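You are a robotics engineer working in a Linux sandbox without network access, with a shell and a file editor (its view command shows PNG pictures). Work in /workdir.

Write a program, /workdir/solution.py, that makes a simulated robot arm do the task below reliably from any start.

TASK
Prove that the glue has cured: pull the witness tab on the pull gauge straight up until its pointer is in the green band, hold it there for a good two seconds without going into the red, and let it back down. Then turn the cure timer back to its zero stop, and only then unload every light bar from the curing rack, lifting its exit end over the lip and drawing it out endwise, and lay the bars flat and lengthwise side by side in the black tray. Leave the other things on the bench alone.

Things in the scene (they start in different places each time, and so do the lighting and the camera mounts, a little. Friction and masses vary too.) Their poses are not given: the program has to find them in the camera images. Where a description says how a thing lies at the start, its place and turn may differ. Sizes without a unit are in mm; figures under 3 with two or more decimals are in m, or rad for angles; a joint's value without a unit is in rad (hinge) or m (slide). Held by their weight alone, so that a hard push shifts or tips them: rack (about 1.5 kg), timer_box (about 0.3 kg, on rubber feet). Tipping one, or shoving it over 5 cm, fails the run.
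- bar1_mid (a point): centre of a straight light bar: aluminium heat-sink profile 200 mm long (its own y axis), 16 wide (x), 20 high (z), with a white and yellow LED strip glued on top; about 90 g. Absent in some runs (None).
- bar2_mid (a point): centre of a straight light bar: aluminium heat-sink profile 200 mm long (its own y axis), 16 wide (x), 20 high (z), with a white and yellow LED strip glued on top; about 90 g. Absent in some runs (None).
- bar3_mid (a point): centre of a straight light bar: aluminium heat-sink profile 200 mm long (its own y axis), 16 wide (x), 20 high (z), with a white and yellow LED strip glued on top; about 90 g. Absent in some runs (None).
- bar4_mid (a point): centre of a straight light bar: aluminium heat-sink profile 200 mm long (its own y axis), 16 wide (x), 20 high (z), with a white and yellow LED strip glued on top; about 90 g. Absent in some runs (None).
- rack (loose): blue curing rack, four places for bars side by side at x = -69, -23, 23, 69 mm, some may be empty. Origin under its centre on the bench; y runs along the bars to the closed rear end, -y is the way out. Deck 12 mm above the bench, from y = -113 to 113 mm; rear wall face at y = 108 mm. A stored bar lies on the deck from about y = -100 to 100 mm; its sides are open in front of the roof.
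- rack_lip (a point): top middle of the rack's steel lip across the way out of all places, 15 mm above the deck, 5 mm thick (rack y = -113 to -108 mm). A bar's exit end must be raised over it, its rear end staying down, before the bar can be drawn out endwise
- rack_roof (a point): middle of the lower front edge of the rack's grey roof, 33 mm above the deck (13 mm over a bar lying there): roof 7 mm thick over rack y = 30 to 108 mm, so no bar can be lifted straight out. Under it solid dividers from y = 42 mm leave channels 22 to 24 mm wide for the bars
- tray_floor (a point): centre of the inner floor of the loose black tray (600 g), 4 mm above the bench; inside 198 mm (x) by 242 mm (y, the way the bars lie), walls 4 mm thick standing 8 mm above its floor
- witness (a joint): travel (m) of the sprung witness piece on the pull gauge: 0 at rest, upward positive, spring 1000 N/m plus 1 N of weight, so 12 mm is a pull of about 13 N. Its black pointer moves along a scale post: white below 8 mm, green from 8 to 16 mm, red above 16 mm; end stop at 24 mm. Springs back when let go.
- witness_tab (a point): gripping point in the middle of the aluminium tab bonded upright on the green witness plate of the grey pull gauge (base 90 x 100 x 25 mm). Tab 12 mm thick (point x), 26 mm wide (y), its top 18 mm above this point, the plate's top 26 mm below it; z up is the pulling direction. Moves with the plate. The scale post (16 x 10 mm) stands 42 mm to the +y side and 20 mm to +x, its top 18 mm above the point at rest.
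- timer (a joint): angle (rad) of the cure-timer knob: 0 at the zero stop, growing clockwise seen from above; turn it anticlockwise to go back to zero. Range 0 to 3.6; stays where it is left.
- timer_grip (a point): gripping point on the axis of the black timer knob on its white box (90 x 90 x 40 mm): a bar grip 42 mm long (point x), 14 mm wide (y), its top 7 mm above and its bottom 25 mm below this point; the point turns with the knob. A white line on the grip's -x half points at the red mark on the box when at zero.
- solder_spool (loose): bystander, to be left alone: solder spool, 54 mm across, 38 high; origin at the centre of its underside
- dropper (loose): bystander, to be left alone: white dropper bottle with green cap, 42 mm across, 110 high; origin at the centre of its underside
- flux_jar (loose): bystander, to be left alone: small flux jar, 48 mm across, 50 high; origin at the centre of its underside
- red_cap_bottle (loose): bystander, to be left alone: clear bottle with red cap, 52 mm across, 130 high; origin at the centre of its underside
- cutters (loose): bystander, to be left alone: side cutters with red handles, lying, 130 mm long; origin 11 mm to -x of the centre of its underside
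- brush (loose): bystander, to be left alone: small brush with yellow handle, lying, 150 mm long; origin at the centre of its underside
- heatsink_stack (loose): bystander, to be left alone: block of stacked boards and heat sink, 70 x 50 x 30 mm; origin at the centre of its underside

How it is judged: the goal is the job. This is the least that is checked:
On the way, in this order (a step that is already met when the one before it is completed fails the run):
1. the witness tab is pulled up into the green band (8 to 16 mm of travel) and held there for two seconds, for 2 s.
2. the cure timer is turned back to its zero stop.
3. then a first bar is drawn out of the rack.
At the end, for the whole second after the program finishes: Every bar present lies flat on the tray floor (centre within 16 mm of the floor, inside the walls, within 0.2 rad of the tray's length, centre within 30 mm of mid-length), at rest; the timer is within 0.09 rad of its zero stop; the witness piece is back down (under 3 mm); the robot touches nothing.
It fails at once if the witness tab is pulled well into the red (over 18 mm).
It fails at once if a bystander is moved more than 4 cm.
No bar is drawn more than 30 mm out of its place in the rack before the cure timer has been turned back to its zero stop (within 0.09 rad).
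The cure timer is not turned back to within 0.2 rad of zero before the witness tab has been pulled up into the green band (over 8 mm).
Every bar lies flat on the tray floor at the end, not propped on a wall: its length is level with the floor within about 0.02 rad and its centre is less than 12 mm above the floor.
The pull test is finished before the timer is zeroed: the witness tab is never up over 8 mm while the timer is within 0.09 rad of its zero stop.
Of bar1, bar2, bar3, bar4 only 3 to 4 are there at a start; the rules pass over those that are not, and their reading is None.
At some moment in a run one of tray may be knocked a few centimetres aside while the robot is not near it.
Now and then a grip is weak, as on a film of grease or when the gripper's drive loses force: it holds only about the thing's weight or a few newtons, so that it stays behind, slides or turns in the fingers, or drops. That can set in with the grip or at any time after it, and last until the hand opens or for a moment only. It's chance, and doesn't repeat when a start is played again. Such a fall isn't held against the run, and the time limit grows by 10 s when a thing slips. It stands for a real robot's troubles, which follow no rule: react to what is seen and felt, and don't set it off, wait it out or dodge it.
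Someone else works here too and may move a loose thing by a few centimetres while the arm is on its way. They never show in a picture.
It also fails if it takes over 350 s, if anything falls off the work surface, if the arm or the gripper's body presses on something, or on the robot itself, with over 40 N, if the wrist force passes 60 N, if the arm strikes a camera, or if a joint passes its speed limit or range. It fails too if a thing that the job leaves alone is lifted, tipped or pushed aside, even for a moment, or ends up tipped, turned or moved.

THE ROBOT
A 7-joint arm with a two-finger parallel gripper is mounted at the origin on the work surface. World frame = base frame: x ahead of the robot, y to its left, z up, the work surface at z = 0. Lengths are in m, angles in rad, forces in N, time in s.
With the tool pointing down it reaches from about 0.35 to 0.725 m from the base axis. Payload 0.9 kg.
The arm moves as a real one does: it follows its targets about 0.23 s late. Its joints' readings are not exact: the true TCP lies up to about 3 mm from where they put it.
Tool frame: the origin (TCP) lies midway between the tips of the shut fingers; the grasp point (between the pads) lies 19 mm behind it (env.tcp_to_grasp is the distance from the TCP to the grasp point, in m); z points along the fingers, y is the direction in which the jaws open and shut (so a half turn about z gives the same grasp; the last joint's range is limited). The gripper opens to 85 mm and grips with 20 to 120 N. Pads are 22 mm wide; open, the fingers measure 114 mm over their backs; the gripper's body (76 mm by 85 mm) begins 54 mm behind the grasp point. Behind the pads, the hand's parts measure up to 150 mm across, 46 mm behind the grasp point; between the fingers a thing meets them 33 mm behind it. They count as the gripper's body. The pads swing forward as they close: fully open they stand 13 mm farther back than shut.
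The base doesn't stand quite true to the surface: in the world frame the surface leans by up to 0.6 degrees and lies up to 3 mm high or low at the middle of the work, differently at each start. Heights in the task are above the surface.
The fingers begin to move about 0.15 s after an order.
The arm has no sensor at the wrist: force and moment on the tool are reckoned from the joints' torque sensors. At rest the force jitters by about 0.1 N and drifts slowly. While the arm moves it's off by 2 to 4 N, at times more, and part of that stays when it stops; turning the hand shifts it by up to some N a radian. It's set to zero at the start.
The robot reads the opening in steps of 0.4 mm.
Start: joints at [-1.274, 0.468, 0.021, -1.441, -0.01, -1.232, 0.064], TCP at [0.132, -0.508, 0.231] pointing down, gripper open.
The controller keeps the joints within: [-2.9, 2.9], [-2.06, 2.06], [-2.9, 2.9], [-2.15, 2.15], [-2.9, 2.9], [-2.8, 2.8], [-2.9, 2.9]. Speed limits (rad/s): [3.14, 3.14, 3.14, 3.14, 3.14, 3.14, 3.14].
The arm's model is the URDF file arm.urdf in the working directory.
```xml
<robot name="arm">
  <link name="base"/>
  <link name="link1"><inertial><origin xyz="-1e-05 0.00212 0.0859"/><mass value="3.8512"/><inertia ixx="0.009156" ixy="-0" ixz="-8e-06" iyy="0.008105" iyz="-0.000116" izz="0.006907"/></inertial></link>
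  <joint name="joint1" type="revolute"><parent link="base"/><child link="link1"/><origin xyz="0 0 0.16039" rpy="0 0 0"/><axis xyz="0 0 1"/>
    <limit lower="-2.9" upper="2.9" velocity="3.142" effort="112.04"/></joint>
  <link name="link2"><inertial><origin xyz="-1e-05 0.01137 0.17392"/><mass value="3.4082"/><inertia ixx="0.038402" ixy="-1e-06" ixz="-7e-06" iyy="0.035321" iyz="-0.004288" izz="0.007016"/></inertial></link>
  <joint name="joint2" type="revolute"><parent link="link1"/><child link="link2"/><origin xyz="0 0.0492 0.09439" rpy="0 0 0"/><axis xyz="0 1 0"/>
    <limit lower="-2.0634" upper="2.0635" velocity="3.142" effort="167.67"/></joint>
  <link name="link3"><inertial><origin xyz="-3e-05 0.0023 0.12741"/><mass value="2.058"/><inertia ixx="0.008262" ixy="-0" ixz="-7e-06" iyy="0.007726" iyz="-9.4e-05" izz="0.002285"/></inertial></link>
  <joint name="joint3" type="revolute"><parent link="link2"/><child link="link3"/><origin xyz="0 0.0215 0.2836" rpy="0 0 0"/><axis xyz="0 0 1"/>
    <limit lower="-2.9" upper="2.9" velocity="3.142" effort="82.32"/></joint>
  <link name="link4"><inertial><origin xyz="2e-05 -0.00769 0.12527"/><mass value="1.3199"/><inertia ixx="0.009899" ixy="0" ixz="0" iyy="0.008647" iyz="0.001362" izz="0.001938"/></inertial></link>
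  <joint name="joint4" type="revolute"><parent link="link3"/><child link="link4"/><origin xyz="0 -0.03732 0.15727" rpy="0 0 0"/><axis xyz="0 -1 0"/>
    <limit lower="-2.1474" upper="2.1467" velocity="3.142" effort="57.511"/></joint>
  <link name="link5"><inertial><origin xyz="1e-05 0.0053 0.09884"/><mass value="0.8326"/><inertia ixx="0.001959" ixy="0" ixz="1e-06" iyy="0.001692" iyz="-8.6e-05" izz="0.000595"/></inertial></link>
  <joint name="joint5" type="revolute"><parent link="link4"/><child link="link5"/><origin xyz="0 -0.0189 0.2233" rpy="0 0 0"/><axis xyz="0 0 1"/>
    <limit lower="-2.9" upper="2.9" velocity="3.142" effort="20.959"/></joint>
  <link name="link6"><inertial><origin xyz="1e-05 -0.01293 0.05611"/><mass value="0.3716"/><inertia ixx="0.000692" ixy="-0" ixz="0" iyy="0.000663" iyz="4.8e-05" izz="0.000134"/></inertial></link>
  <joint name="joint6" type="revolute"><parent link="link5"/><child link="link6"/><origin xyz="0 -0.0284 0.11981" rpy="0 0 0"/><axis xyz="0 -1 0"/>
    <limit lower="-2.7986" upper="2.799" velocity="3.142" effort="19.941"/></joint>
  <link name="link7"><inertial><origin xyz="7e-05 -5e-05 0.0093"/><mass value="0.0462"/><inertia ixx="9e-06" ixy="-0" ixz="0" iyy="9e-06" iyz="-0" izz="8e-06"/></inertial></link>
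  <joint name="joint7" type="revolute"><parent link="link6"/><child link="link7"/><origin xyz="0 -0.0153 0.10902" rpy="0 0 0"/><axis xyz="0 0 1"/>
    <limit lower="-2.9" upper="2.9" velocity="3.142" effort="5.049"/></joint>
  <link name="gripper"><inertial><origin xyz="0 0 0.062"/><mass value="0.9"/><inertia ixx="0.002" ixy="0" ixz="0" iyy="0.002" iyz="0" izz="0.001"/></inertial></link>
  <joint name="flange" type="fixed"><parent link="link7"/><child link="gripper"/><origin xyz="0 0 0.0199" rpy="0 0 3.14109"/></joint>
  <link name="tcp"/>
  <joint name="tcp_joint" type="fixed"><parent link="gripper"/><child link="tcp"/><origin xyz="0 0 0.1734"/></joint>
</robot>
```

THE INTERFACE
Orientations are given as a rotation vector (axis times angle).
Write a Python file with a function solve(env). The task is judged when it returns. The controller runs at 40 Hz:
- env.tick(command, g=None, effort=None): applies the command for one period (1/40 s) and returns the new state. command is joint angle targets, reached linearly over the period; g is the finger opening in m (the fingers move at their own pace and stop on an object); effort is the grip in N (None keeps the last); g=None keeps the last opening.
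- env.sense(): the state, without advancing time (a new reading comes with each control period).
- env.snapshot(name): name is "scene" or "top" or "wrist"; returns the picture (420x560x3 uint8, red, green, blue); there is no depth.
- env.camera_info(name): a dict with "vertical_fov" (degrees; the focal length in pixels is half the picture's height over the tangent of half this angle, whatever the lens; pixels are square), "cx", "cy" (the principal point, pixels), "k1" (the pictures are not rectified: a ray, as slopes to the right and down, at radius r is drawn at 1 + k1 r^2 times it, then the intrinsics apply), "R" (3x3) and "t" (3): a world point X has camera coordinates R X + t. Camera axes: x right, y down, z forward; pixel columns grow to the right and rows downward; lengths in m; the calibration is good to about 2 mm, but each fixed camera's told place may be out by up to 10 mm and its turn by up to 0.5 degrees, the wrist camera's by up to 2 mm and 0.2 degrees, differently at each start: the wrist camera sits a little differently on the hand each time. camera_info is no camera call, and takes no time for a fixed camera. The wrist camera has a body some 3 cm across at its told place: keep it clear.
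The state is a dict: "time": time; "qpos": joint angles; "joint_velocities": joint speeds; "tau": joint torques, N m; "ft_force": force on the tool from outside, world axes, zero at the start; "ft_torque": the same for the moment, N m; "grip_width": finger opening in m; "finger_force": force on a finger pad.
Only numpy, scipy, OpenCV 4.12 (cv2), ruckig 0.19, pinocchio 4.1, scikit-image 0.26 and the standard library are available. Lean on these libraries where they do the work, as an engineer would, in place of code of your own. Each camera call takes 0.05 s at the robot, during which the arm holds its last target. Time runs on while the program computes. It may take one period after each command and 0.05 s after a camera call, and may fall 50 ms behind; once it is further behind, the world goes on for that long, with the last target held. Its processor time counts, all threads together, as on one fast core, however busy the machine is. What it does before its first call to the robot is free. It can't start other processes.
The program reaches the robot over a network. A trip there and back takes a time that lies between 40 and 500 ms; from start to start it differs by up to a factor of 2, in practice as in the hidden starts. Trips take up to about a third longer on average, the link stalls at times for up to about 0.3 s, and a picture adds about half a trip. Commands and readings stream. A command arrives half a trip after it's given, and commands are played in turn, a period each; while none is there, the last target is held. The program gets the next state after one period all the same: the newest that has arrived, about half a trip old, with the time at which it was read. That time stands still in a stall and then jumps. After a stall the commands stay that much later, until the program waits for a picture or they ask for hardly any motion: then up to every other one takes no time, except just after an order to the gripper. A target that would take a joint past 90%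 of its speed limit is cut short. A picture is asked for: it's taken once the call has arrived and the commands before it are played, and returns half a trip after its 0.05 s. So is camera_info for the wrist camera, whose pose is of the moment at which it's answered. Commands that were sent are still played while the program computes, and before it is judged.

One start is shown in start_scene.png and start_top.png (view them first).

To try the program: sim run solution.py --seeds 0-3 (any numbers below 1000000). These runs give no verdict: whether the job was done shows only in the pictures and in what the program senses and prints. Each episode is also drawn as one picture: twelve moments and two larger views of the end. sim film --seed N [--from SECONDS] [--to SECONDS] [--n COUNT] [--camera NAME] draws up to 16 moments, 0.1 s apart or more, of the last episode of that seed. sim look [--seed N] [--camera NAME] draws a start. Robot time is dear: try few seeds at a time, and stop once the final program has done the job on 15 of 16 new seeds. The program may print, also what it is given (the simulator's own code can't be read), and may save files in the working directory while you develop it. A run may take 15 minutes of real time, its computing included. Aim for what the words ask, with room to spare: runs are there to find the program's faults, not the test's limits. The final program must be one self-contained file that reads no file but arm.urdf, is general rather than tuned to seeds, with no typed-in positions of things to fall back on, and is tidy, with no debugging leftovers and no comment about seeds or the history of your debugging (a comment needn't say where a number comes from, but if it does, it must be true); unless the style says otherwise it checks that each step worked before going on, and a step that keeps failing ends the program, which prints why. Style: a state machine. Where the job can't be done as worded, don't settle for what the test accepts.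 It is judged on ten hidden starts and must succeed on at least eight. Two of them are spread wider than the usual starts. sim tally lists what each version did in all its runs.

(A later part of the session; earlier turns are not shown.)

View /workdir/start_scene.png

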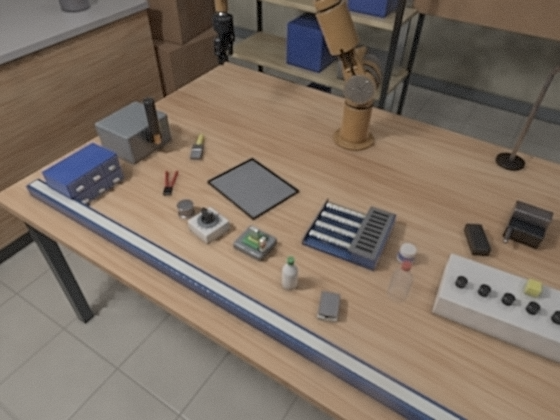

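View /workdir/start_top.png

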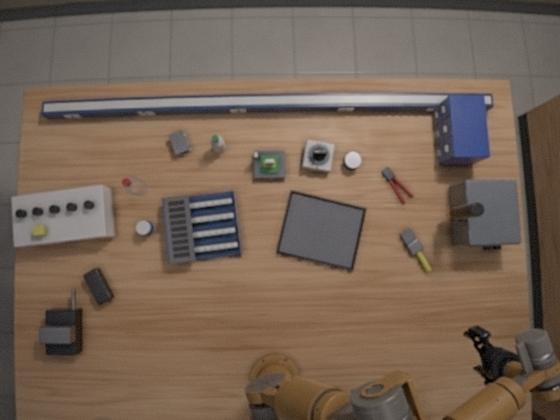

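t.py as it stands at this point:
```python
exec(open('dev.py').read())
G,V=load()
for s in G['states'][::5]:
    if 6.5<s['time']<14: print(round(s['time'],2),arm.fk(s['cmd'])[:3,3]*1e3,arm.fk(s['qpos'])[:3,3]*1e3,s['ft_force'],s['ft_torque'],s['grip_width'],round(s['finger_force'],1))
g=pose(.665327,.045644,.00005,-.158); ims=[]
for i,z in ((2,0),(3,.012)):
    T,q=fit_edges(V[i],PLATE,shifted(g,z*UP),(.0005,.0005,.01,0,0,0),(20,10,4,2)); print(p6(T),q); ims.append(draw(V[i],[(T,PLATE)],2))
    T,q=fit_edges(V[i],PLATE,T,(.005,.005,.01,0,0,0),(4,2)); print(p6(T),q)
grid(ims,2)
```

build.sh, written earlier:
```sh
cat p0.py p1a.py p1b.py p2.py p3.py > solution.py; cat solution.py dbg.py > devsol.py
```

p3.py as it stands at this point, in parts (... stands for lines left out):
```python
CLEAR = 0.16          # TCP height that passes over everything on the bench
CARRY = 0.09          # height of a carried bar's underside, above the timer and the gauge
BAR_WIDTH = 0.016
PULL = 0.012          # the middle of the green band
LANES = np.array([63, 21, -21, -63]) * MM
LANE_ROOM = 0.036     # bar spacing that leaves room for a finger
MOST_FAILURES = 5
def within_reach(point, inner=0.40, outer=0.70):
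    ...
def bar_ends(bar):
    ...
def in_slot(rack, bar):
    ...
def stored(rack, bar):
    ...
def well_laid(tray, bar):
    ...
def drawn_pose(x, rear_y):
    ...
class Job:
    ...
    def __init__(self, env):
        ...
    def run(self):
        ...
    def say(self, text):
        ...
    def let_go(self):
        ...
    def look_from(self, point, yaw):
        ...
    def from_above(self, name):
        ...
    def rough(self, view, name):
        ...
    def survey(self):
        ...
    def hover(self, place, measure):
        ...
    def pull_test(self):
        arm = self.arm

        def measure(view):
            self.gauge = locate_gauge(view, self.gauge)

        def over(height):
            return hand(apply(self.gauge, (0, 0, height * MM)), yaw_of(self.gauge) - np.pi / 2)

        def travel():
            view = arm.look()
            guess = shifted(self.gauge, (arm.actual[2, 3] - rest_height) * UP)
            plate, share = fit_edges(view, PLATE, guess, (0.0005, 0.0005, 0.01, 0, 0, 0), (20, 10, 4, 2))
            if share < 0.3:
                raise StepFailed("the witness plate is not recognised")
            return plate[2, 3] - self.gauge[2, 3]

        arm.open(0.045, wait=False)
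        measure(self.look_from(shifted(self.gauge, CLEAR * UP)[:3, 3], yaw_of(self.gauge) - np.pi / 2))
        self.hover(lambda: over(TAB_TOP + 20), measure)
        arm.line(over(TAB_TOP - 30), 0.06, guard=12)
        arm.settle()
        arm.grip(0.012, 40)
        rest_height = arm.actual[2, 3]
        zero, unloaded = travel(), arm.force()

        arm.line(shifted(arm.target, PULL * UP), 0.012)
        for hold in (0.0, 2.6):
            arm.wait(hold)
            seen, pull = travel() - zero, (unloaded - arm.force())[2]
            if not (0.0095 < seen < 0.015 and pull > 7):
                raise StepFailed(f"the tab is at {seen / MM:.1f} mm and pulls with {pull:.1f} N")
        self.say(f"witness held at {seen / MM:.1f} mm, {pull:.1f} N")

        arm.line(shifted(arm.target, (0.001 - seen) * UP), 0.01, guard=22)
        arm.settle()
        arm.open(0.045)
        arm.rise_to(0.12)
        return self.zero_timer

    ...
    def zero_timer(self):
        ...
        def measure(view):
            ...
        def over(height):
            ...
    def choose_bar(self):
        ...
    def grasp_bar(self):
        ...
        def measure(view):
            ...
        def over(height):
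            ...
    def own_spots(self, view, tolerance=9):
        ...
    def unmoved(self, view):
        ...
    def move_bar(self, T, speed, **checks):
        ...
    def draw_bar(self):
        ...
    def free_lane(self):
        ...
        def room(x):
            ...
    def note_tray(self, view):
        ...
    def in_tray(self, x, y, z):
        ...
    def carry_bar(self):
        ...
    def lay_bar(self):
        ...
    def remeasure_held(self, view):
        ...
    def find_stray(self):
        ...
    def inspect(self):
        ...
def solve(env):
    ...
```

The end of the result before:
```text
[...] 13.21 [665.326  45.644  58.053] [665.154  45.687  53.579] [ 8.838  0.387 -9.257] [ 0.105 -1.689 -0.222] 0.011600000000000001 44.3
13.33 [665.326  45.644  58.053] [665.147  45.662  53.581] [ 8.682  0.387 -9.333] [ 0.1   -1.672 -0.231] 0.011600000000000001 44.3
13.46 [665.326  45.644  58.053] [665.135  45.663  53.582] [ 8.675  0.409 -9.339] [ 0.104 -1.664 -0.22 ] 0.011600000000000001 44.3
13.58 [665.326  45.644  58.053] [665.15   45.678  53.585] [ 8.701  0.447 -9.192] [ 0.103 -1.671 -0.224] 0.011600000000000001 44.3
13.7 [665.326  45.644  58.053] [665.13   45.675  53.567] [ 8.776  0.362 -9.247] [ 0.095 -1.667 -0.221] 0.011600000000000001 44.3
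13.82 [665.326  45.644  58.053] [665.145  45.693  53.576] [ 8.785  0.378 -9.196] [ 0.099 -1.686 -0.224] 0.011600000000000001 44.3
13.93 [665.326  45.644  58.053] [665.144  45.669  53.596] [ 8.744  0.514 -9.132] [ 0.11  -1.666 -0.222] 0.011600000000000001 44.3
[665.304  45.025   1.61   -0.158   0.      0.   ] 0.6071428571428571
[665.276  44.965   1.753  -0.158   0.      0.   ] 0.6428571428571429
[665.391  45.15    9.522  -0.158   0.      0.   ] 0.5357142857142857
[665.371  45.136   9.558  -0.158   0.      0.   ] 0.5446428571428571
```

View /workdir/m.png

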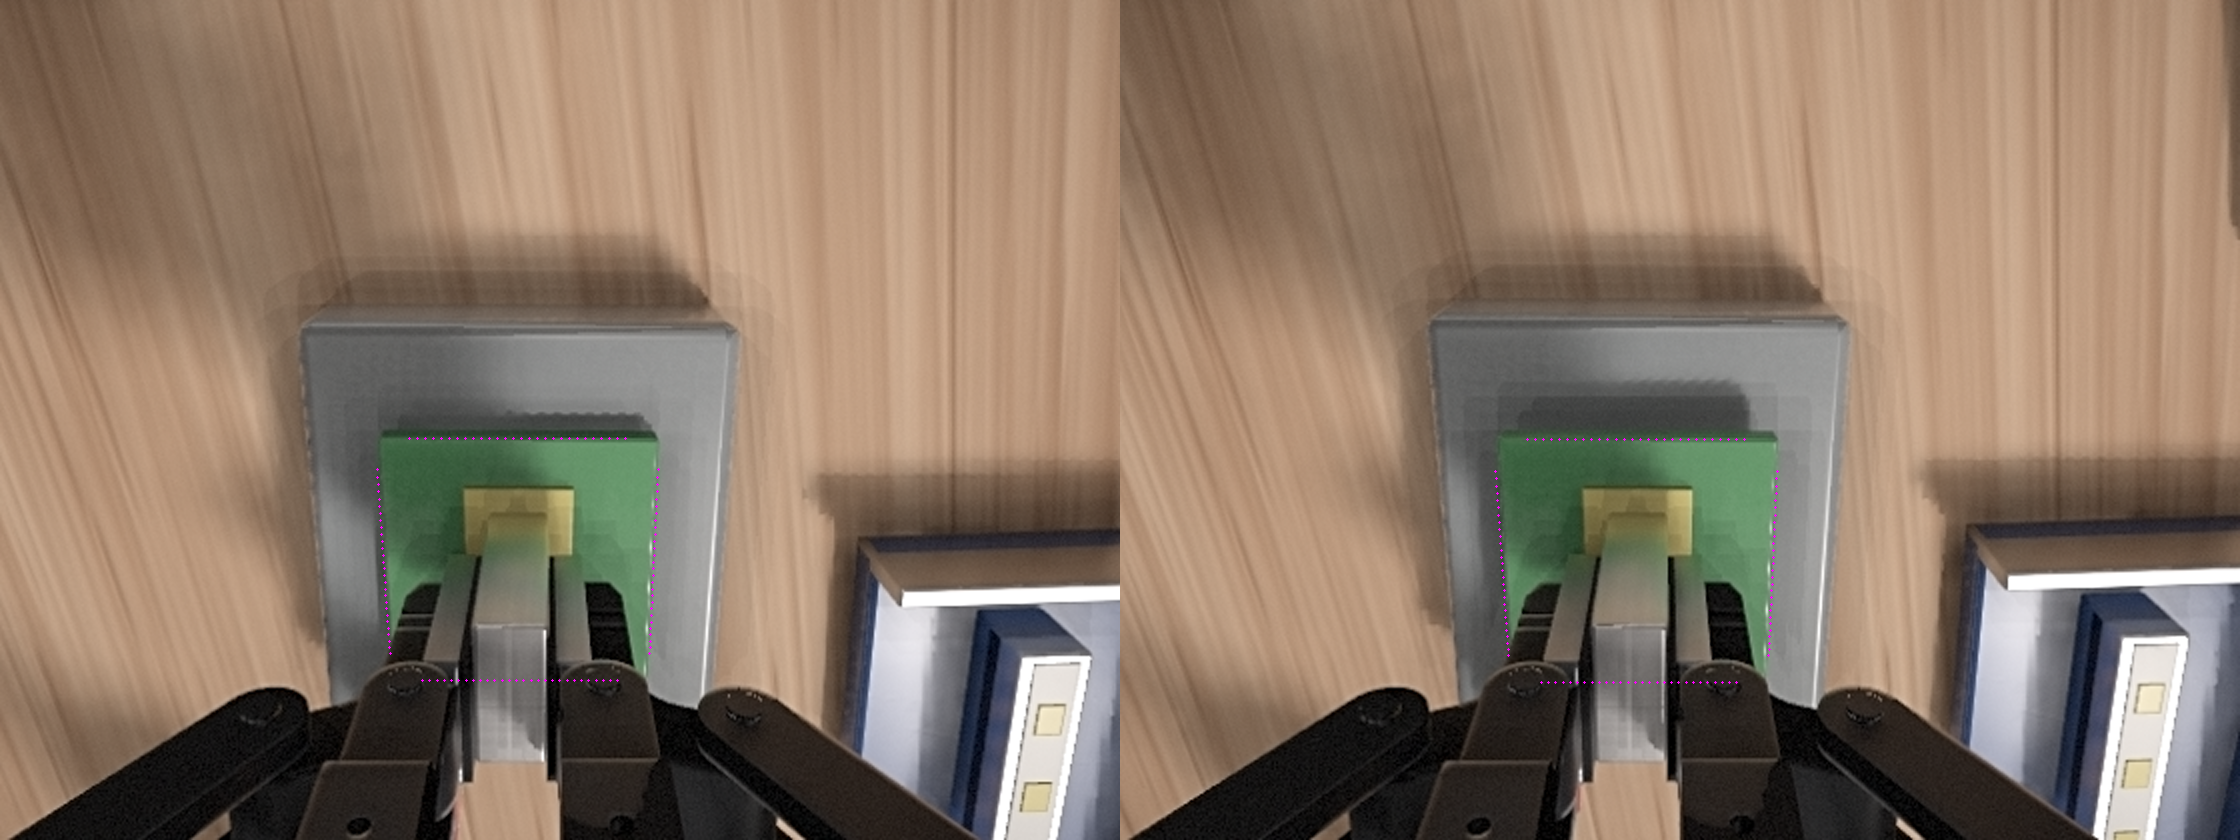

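```bash
cd /workdir; python - <<'E'
s=open('p3.py').read()
a=s.index('        rest_height = arm.actual'); b=s.index('        arm.open(0.045)\n')
s=s[:a]+'''        rest, rest_height = arm.target, arm.actual[2, 3]
        zero, unloaded = travel(), arm.force()

        # The arm yields to the spring, so the pull is topped up to the travel that is seen.
        seen = 0.0
        for _ in range(4):
            arm.line(shifted(arm.target, 1.25 * (PULL - seen) * UP), 0.015)
            seen = travel() - zero
            if arm.actual[2, 3] - rest_height - seen > 0.003:
                raise StepFailed("the tab slid in the fingers")
            if seen > PULL - 0.001:
                break
        arm.wait(2.2)
        kept, pull = travel() - zero, (unloaded - arm.force())[2]
        if not (0.0095 < min(seen, kept) and max(seen, kept) < 0.015 and pull > 7):
            raise StepFailed(f"the tab is at {kept / MM:.1f} mm and pulls with {pull:.1f} N")
        self.say(f"witness held at {kept / MM:.1f} mm, {pull:.1f} N")

        arm.line(shifted(rest, (0.001 + arm.actual[2, 3] - rest_height - kept) * UP), 0.015, guard=30)
        arm.settle()
'''+s[b:]
open('p3.py','w').write(s)
E
sh build.sh; time sim run devsol.py --seeds 0; cat $(ls -t d/run*.txt | head -1)
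```

```text
seed 0: ran (137.22 s, 1.62 s of it while the program computed)
  peaks (forces smoothed over 0.04 s; joint_speed as a share of its limit): {'wrist_N': 17.59, 'joint_speed': 0.53}; upsets: ['tray knocked at 48.3 s']
  printed:
      23.7 s  witness held at 12.7 mm, 18.7 N
      32.9 s  turning the timer back from 1.49 rad
      38.4 s  timer at -0.004 rad
      56.5 s  bar 1 of 4 is in the tray
      74.6 s  bar 2 of 4 is in the tray
      83.9 s  draw_bar failed: the hand met something in its way
      94.0 s  draw_bar failed: the bar's end did not come up with the hand
     112.1 s  bar 3 of 4 is in the tray
     130.3 s  bar 4 of 4 is in the tray
     135.6 s  4 of 4 bars lie well in the tray
     135.6 s  job done
    d/run_586220
seed 0 drawn, picture: /workdir/pics/film_16_0.png
1 run
   0.2 mount [  83.058    6.035 -142.474    1.57    -0.322   -0.001]
   4.2 view 0 look_from F [ 1.459  0.111 -0.255] w 0.045200000000000004 ff 0.0
   4.2   gauge [665.712  46.63   -0.738  -0.157   0.      0.   ] 0.78
   4.8 move [666.  47.  95.] guard 20 max dF 1.8
   5.7 view 1 hover F [ 1.174 -0.764 -0.313] w 0.045200000000000004 ff 0.0
   5.7   gauge [665.317  45.705  -0.18   -0.157   0.      0.   ] 0.77
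   6.9 move [665.  46.  46.] guard 12 max dF 1.9
   8.8 view 2 travel F [0.387 0.81  3.694] w 0.011600000000000001 ff 46.6
  10.3 move [665.  46.  61.] guard None max dF 16.0
  12.9 view 3 travel F [ 10.182   1.471 -11.272] w 0.011600000000000001 ff 44.0
  13.2 move [665.  46.  63.] guard None max dF 0.3
  15.8 view 4 travel F [  9.858   0.891 -13.885] w 0.011600000000000001 ff 43.7
  16.1 move [665.  46.  65.] guard None max dF 0.2
  18.8 view 5 travel F [ 10.553   0.809 -15.106] w 0.011600000000000001 ff 43.5
  23.6 view 6 travel F [ 11.087   1.159 -14.852] w 0.011600000000000001 ff 43.5
  23.7 SAY witness held at 12.7 mm, 18.7 N
  25.2 move [665.  46.  47.] guard 30 max dF 8.7
  26.8 move [665.  46. 120.] guard None max dF 2.4
  28.4 view 7 look_from F [ 1.273  0.463 -0.346] w 0.05 ff 0.0
  28.4   timer [ 663.259 -129.779    0.037   -0.276    0.       0.   ] 0.94
  28.4   angle 1.487331637193848
  29.3 move [ 663. -130.  105.] guard 20 max dF 2.1
  30.4 view 8 hover F [1.892 0.07  0.277] w 0.05 ff 0.0
  30.4   timer [ 662.863 -129.745    0.442   -0.276    0.       0.   ] 0.93
  30.4   angle 1.4945702765948772
  31.6 move [ 663. -130.   61.] guard 12 max dF 2.1
  32.9 SAY turning the timer back from 1.49 rad
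  35.4 move [ 663. -130.   61.] guard 25 max dF 8.3
  37.3 move [ 663. -130.  125.] guard None max dF 3.7
  38.4 view 9 zero_timer F [-2.742 -1.626 -1.275] w 0.05 ff 0.0
  38.4   timer [ 663.175 -129.333    0.973   -0.258    0.       0.   ] 0.91
  38.4   angle -0.004218766530294477
  38.4 SAY timer at -0.004 rad
  38.8 move [ 663. -130.  160.] guard None max dF 1.0
  41.3 view 10 look_from F [ 0.42   0.379 -0.223] w 0.032 ff 0.0
  41.3   rack [498.263 190.695   1.521  -0.12    0.      0.   ] 0.84
  41.3    bar [69.102  0.848 12.599 -0.001  0.019  0.   ] z 14.1
  41.3    bar [-69.602  -0.899  11.564  -0.007   0.019   0.   ] z 13.1
  41.3    bar [22.935  2.658 12.968 -0.004  0.009  0.   ] z 14.5
  41.3    bar [-23.204   0.822  12.309  -0.005   0.01    0.   ] z 13.8
  42.3 move [566. 177.  69.] guard 20 max dF 2.0
  43.2 view 11 grasp_bar F [ 0.299 -0.015  0.473] w 0.032 ff 0.0
  43.2    bar [68.735  0.074 12.918 -0.003  0.012 -0.   ] z 14.4
  43.2    bar [22.572  2.377 12.404 -0.007  0.02   0.   ] z 13.9
  43.2    bar [-24.001  -0.353  11.578   0.005  -0.011   0.   ] z 13.1
  44.4 move [566. 179.  19.] guard 12 max dF 2.7
  46.5 view 12 grasp_bar F [ 0.316 -1.365  5.755] w 0.0152 ff 33.5
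  47.4 move [566. 179.  30.] guard 12 max dF 8.3
  48.2 view 13 draw_bar F [ 0.882 -0.526 -2.412] w 0.0152 ff 32.5
  50.0 move [556.  93.  37.] guard 12 max dF 2.8
  50.7 view 14 draw_bar F [ 0.805  0.448 -3.102] w 0.0152 ff 32.5
  51.5 move [556.  92.  95.] guard 15 max dF 1.5
  52.7 move [ 496. -135.   95.] guard 20 max dF 2.4
  53.7 view 15 lay_bar F [-0.232  0.142 -2.378] w 0.0152 ff 32.5
  53.7   tray [ 440.987 -170.261   -0.617    0.078    0.       0.   ] 0.5
  54.5 move [ 504. -169.   50.] guard 15 max dF 3.5
  55.6 move [ 504. -169.   10.] guard 12 max dF 2.5
  56.5 SAY bar 1 of 4 is in the tray
  57.3 move [ 504. -169.  120.] guard None max dF 2.7
  59.4 view 16 look_from F [ 1.479 -0.427 -1.618] w 0.032 ff 0.0
  59.4   rack [498.368 190.796   1.849  -0.12    0.      0.   ] 0.86
  59.4    bar [-69.477  -0.674  11.573  -0.009   0.031   0.   ] z 13.4
  59.4    bar [-23.273   1.62   12.003  -0.004   0.036  -0.   ] z 13.9
  59.4    bar [22.995  2.81  12.019 -0.002  0.013  0.   ] z 13.9
  60.4 move [521. 183.  69.] guard 20 max dF 4.1
  61.3 view 17 grasp_bar F [ 1.877 -1.308 -0.071] w 0.032 ff 0.0
  61.3    bar [22.552  1.825 12.358 -0.003  0.013  0.   ] z 14.2
  61.3    bar [-23.525   0.078  12.492  -0.007   0.018  -0.   ] z 14.3
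  61.3    bar [-69.717  -2.121  12.288  -0.008   0.016  -0.   ] z 14.1
  62.5 move [520. 184.  19.] guard 12 max dF 3.6
  64.4 view 18 grasp_bar F [ 0.163 -0.48   7.397] w 0.0152 ff 33.2
  65.3 move [521. 185.  30.] guard 12 max dF 10.0
  66.1 view 19 draw_bar F [ 1.275 -1.697 -2.226] w 0.0152 ff 32.2
  68.0 move [510.  97.  37.] guard 12 max dF 3.8
  68.7 view 20 draw_bar F [ 0.643 -0.822 -2.641] w 0.0152 ff 32.2
  69.4 move [510.  96.  95.] guard 15 max dF 2.8
  70.9 move [ 463. -186.   95.] guard 20 max dF 3.9
  71.8 view 21 lay_bar F [ 0.619  0.405 -2.047] w 0.0152 ff 32.2
  71.8   tray [ 441.993 -175.613   -0.489    0.079    0.       0.   ] 0.75
  71.8    bar [  61.495 -414.715    2.401    0.199    0.005    0.   ] z 4.2
  72.5 move [ 463. -180.   50.] guard 15 max dF 3.0
  73.6 move [ 463. -180.   10.] guard 12 max dF 3.3
  74.6 SAY bar 2 of 4 is in the tray
  75.4 move [ 463. -180.  120.] guard None max dF 3.9
  77.7 view 22 look_from F [ 0.257  0.119 -1.651] w 0.032 ff 0.0
  77.7   rack [498.438 190.769   1.863  -0.121   0.      0.   ] 0.85
  77.7    bar [-69.562  -0.542  11.404  -0.01    0.04    0.   ] z 13.3
  77.7    bar [-23.273   0.842  12.312  -0.002   0.013   0.   ] z 14.2
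  78.6 move [475. 189.  69.] guard 20 max dF 3.3
  79.7 view 23 grasp_bar F [ 1.714 -0.57   0.653] w 0.032 ff 0.0
  79.7    bar [-23.502  -0.131  12.433  -0.004   0.016  -0.   ] z 14.3
  79.7    bar [-69.494  -2.356  12.893  -0.007   0.015  -0.   ] z 14.8
  80.9 move [475. 190.  19.] guard 12 max dF 2.7
  82.7 view 24 grasp_bar F [-0.425  1.074  9.746] w 0.0152 ff 33.0
  83.9 move [475. 190.  23.] guard 12 max dF 13.3
  83.9 SAY draw_bar failed: the hand met something in its way
  85.8 move [475. 190. 120.] guard None max dF 4.0
  87.2 view 25 look_from F [-0.569  0.126 -1.274] w 0.032 ff 0.0
  87.2   rack [498.579 190.656   1.901  -0.121   0.      0.   ] 0.85
  87.2    bar [-69.507  -0.877  11.681  -0.009   0.03    0.   ] z 13.6
  87.2    bar [-22.949   1.553  12.654  -0.002   0.033   0.   ] z 14.6
  88.1 move [475. 188.  69.] guard 20 max dF 4.2
  89.0 view 26 grasp_bar F [-0.089  0.359  0.568] w 0.032 ff 0.0
  89.0    bar [-23.4     0.285  12.442  -0.001   0.018   0.   ] z 14.3
  89.0    bar [-70.351  -3.802  10.923   0.011  -0.042   0.   ] z 12.8
  90.2 move [475. 189.  19.] guard 12 max dF 2.2
  92.1 view 27 grasp_bar F [-0.974  0.393  0.031] w 0.016 ff 6.5
  93.0 move [475. 190.  30.] guard 12 max dF 2.6
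  94.0 view 28 draw_bar F [ 0.417 -0.723 -1.57 ] w 0.015600000000000001 ff 6.4
  94.0 SAY draw_bar failed: the bar's end did not come up with the hand
  95.5 move [475. 190. 120.] guard None max dF 2.6
  96.9 view 29 look_from F [-0.087  0.937 -1.356] w 0.032 ff 0.0
  96.9   rack [498.675 190.64    2.087  -0.12    0.      0.   ] 0.82
  96.9    bar [-69.475  -0.883  11.833  -0.009   0.033   0.   ] z 13.9
  96.9    bar [-22.526   1.872  12.038   0.002   0.022   0.   ] z 14.1
  97.8 move [476. 188.  69.] guard 20 max dF 4.2
  98.8 view 30 grasp_bar F [ 1.293  1.214 -0.17 ] w 0.032 ff 0.0
  98.8    bar [-70.242  -3.843  11.097   0.01   -0.047   0.   ] z 13.2
  98.8    bar [-22.949   0.736  12.204   0.002   0.015   0.   ] z 14.3
 100.0 move [475. 189.  19.] guard 12 max dF 3.3
 101.8 view 31 grasp_bar F [0.145 0.351 7.846] w 0.0152 ff 33.0
 102.7 move [475. 190.  30.] guard 12 max dF 11.5
 103.6 view 32 draw_bar F [-0.432 -0.488 -3.543] w 0.0152 ff 31.9
 105.4 move [465. 103.  38.] guard 12 max dF 3.7
 106.2 view 33 draw_bar F [ 1.165  1.854 -2.207] w 0.0152 ff 31.9
 106.9 move [465. 103.  95.] guard 15 max dF 2.9
 108.4 move [ 422. -194.   95.] guard 20 max dF 4.1
 109.4 view 34 lay_bar F [-0.13   1.217 -2.697] w 0.0152 ff 31.9
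 109.4   tray [ 442.356 -175.687   -0.11     0.078    0.       0.   ] 0.71
 109.4    bar [  49.015 -352.638    2.564    0.198    0.007   -0.   ] z 4.7
 109.4    bar [  21.901 -428.059    1.686    0.2      0.007    0.   ] z 3.8
 110.0 move [ 422. -182.   50.] guard 15 max dF 3.1
 111.2 move [ 422. -182.   10.] guard 12 max dF 3.4
 112.1 SAY bar 3 of 4 is in the tray
 112.9 move [ 422. -182.  120.] guard None max dF 2.6
 115.1 view 35 look_from F [ 0.532  0.831 -0.736] w 0.032 ff 0.0
 115.1   rack [498.365 190.877   1.668  -0.121   0.      0.   ] 0.85
 115.1    bar [-69.459  -1.056  12.038  -0.005   0.023   0.   ] z 13.7
 116.1 move [429. 194.  69.] guard 20 max dF 3.2
 117.1 view 36 grasp_bar F [0.389 0.859 0.246] w 0.032 ff 0.0
 117.1    bar [-69.354  -3.883  12.347  -0.006  -0.031   0.   ] z 14.0
 118.3 move [429. 195.  19.] guard 12 max dF 2.5
 120.1 view 37 grasp_bar F [-0.486 -1.047  8.821] w 0.0152 ff 32.6
 121.1 move [430. 196.  30.] guard 12 max dF 10.8
 121.9 view 38 draw_bar F [ 0.905  1.238 -2.002] w 0.0152 ff 31.4
 123.6 move [420. 114.  36.] guard 12 max dF 2.5
 124.4 view 39 draw_bar F [-0.137  0.874 -2.439] w 0.0152 ff 31.4
 125.1 move [419. 113.  95.] guard 15 max dF 3.1
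 126.7 move [ 380. -193.   95.] guard 20 max dF 3.6
 127.7 view 40 lay_bar F [ 0.349  0.014 -1.811] w 0.0152 ff 31.4
 127.7   tray [ 442.74  -175.796    0.693    0.077    0.       0.   ] 0.55
 127.7    bar [  18.259 -407.965    2.898    0.199    0.005    0.   ] z 4.6
 127.7    bar [ -30.859 -374.929    2.946    0.195   -0.004    0.   ] z 4.6
 127.7    bar [  53.941 -373.507    2.769    0.2      0.008    0.   ] z 4.4
 128.3 move [ 380. -181.   51.] guard 15 max dF 2.8
 129.4 move [ 380. -181.   11.] guard 12 max dF 4.9
 130.3 SAY bar 4 of 4 is in the tray
 131.1 move [ 380. -181.  120.] guard None max dF 3.2
 133.3 view 41 look_from F [ 1.398 -0.742 -0.092] w 0.032 ff 0.0
 133.3   rack [498.361 190.771   1.773  -0.121   0.      0.   ] 0.79
 135.6 view 42 look_from F [-0.373  2.276 -1.085] w 0.032 ff 0.0
 135.6   tray [ 442.824 -174.639   -1.191    0.079    0.       0.   ] 0.87
 135.6    bar [  10.205 -365.532    2.878    0.2     -0.002    0.   ] z 4.7
 135.6    bar [ -30.721 -373.479    1.956    0.201    0.007    0.   ] z 3.7
 135.6    bar [ -71.89  -380.465    1.72     0.202    0.007    0.   ] z 3.5
 135.6    bar [  49.933 -351.428    1.958    0.201    0.013    0.   ] z 3.7
 135.6 SAY 4 of 4 bars lie well in the tray
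 135.6 SAY job done

real	6m12.544s
user	0m0.060s
sys	0m0.020s
```

```bash
cd /workdir; cat > t.py <<'E'
exec(open('dev.py').read())
G,V=load()
ims=[]
for i in (9,11,12,13,14,15,21,27,28,34,40,42):
    im=draw(V[i],[],1)
    for p in led_spots(V[i]): cv2.circle(im,tuple(int(x) for x in p.round()),2,(0,0,255),-1)
    ims.append(im)
grid(ims,4)
E
python t.py
```

View /workdir/m.png

View /workdir/pics/film_16_0.png

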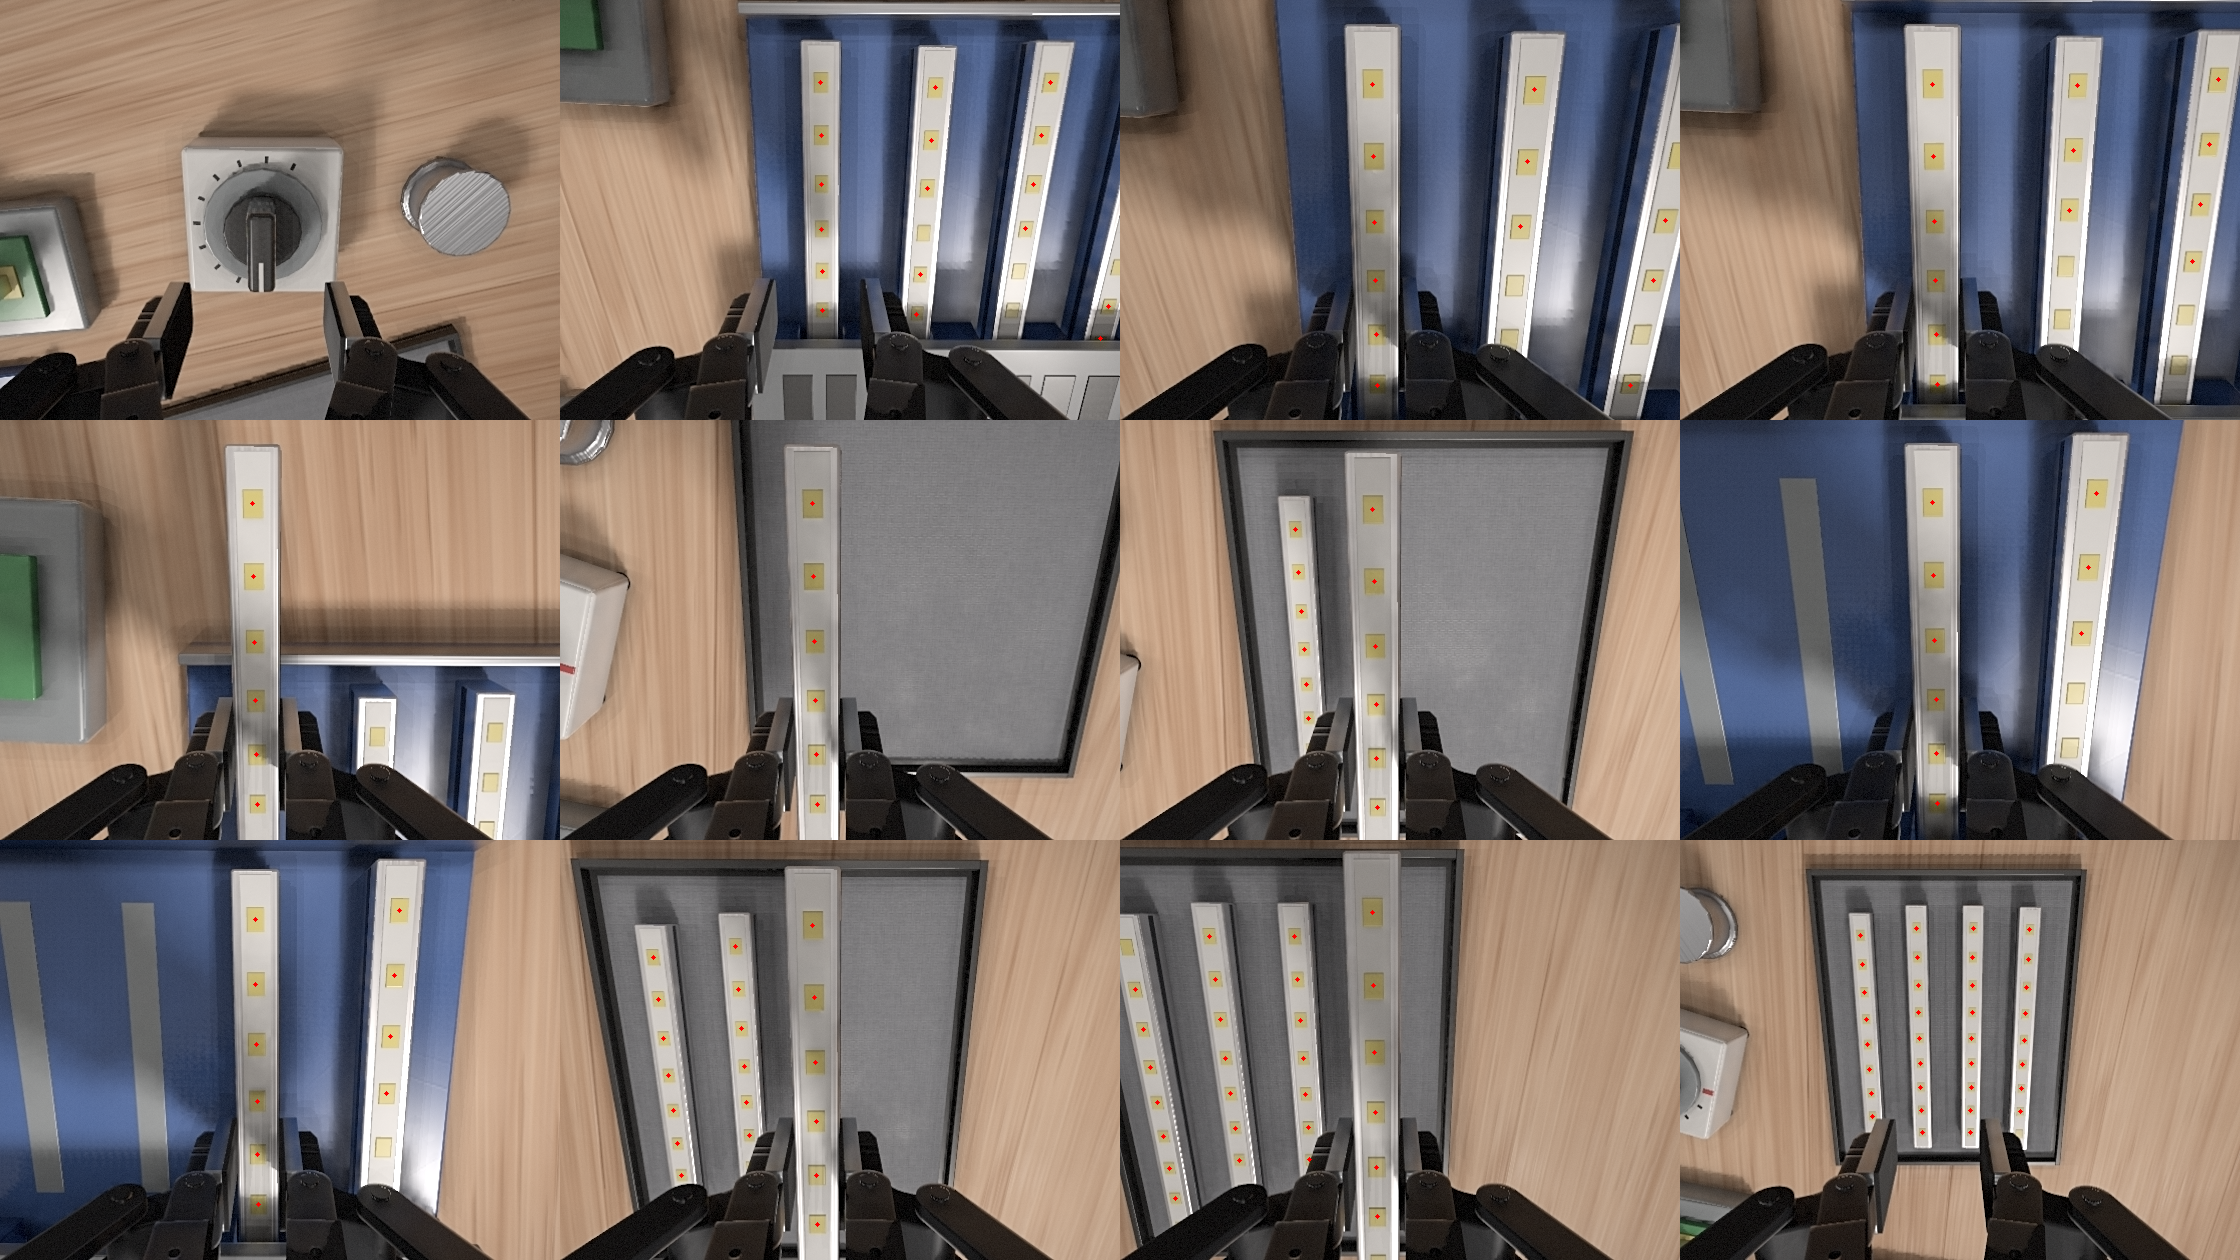

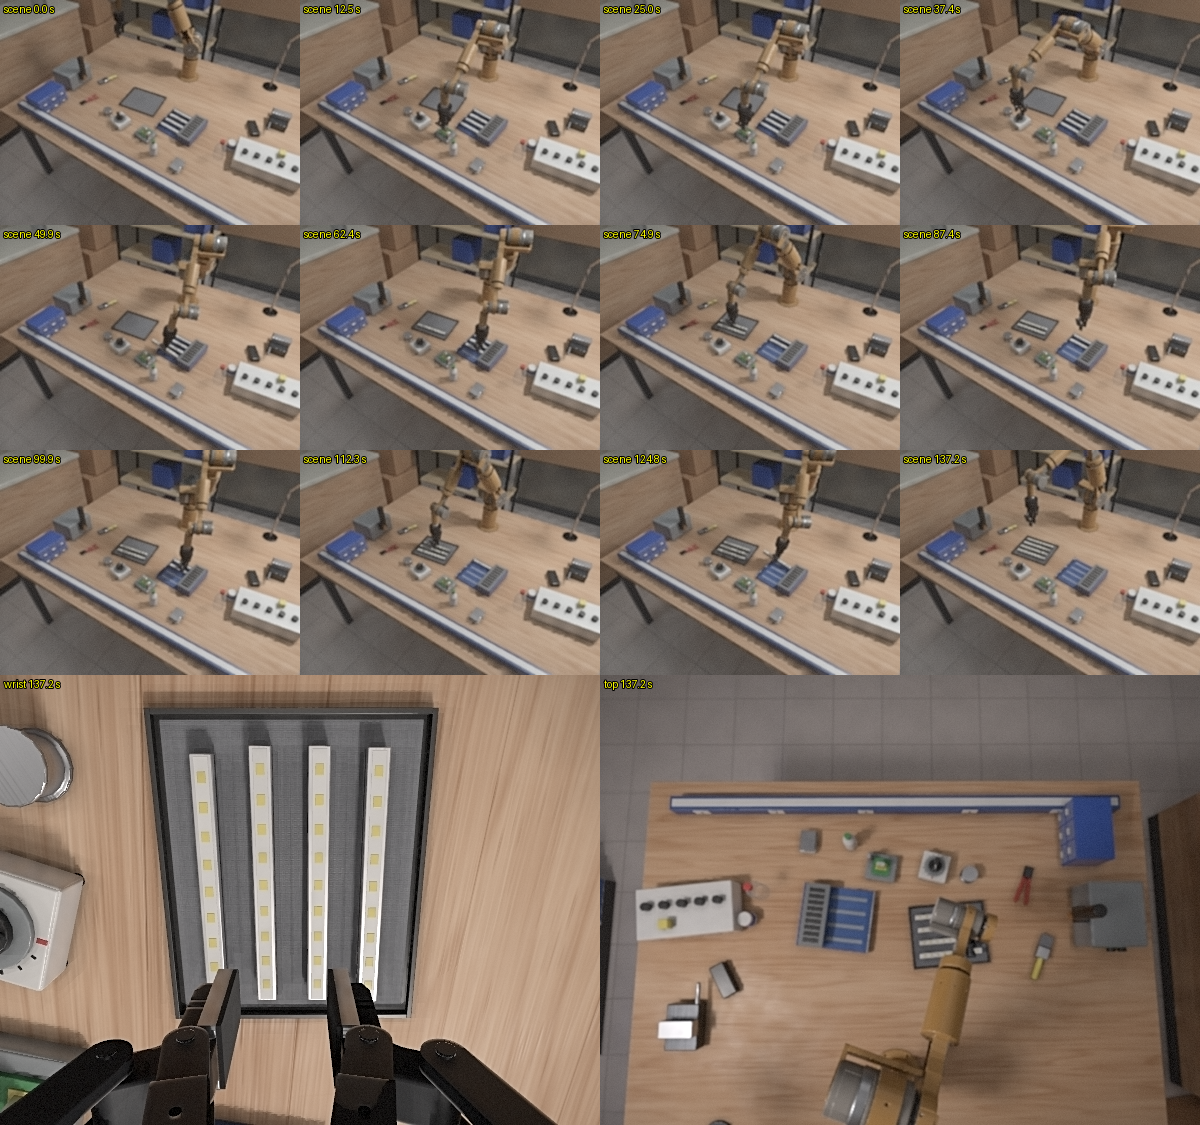

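```bash
cd /workdir; cat > t.py <<'E'
exec(open('dev.py').read())
G,V=load(586220)
ims=[]
for i in (11,14,36):
    F=features(cv2.GaussianBlur(V[i].image,(0,0),.8))
    y=cv2.morphologyEx(F[...,2],cv2.MORPH_TOPHAT,np.ones((31,31),np.uint8))
    ims+=[draw(V[i],[],1),cv2.cvtColor(np.clip(y*800,0,255).astype(np.uint8),cv2.COLOR_GRAY2BGR),cv2.cvtColor(np.clip(F[...,1]*400,0,255).astype(np.uint8),cv2.COLOR_GRAY2BGR)]
g=pose(.428,-.124,0,.087)
n=near(V[15],'tray',g,.004);print(p6(n)); T=locate_tray(V[15],g); ims+=[draw(V[15],[(n,TRAY)],1),draw(V[15],[(T,TRAY)],1),draw(V[15],[(pose(.442,-.1756,0,.078),TRAY)],1)]
grid(ims,3)
E
python t.py
```

View /workdir/m.png

```text
[ 440.    -176.       0.       0.085    0.       0.   ]
```

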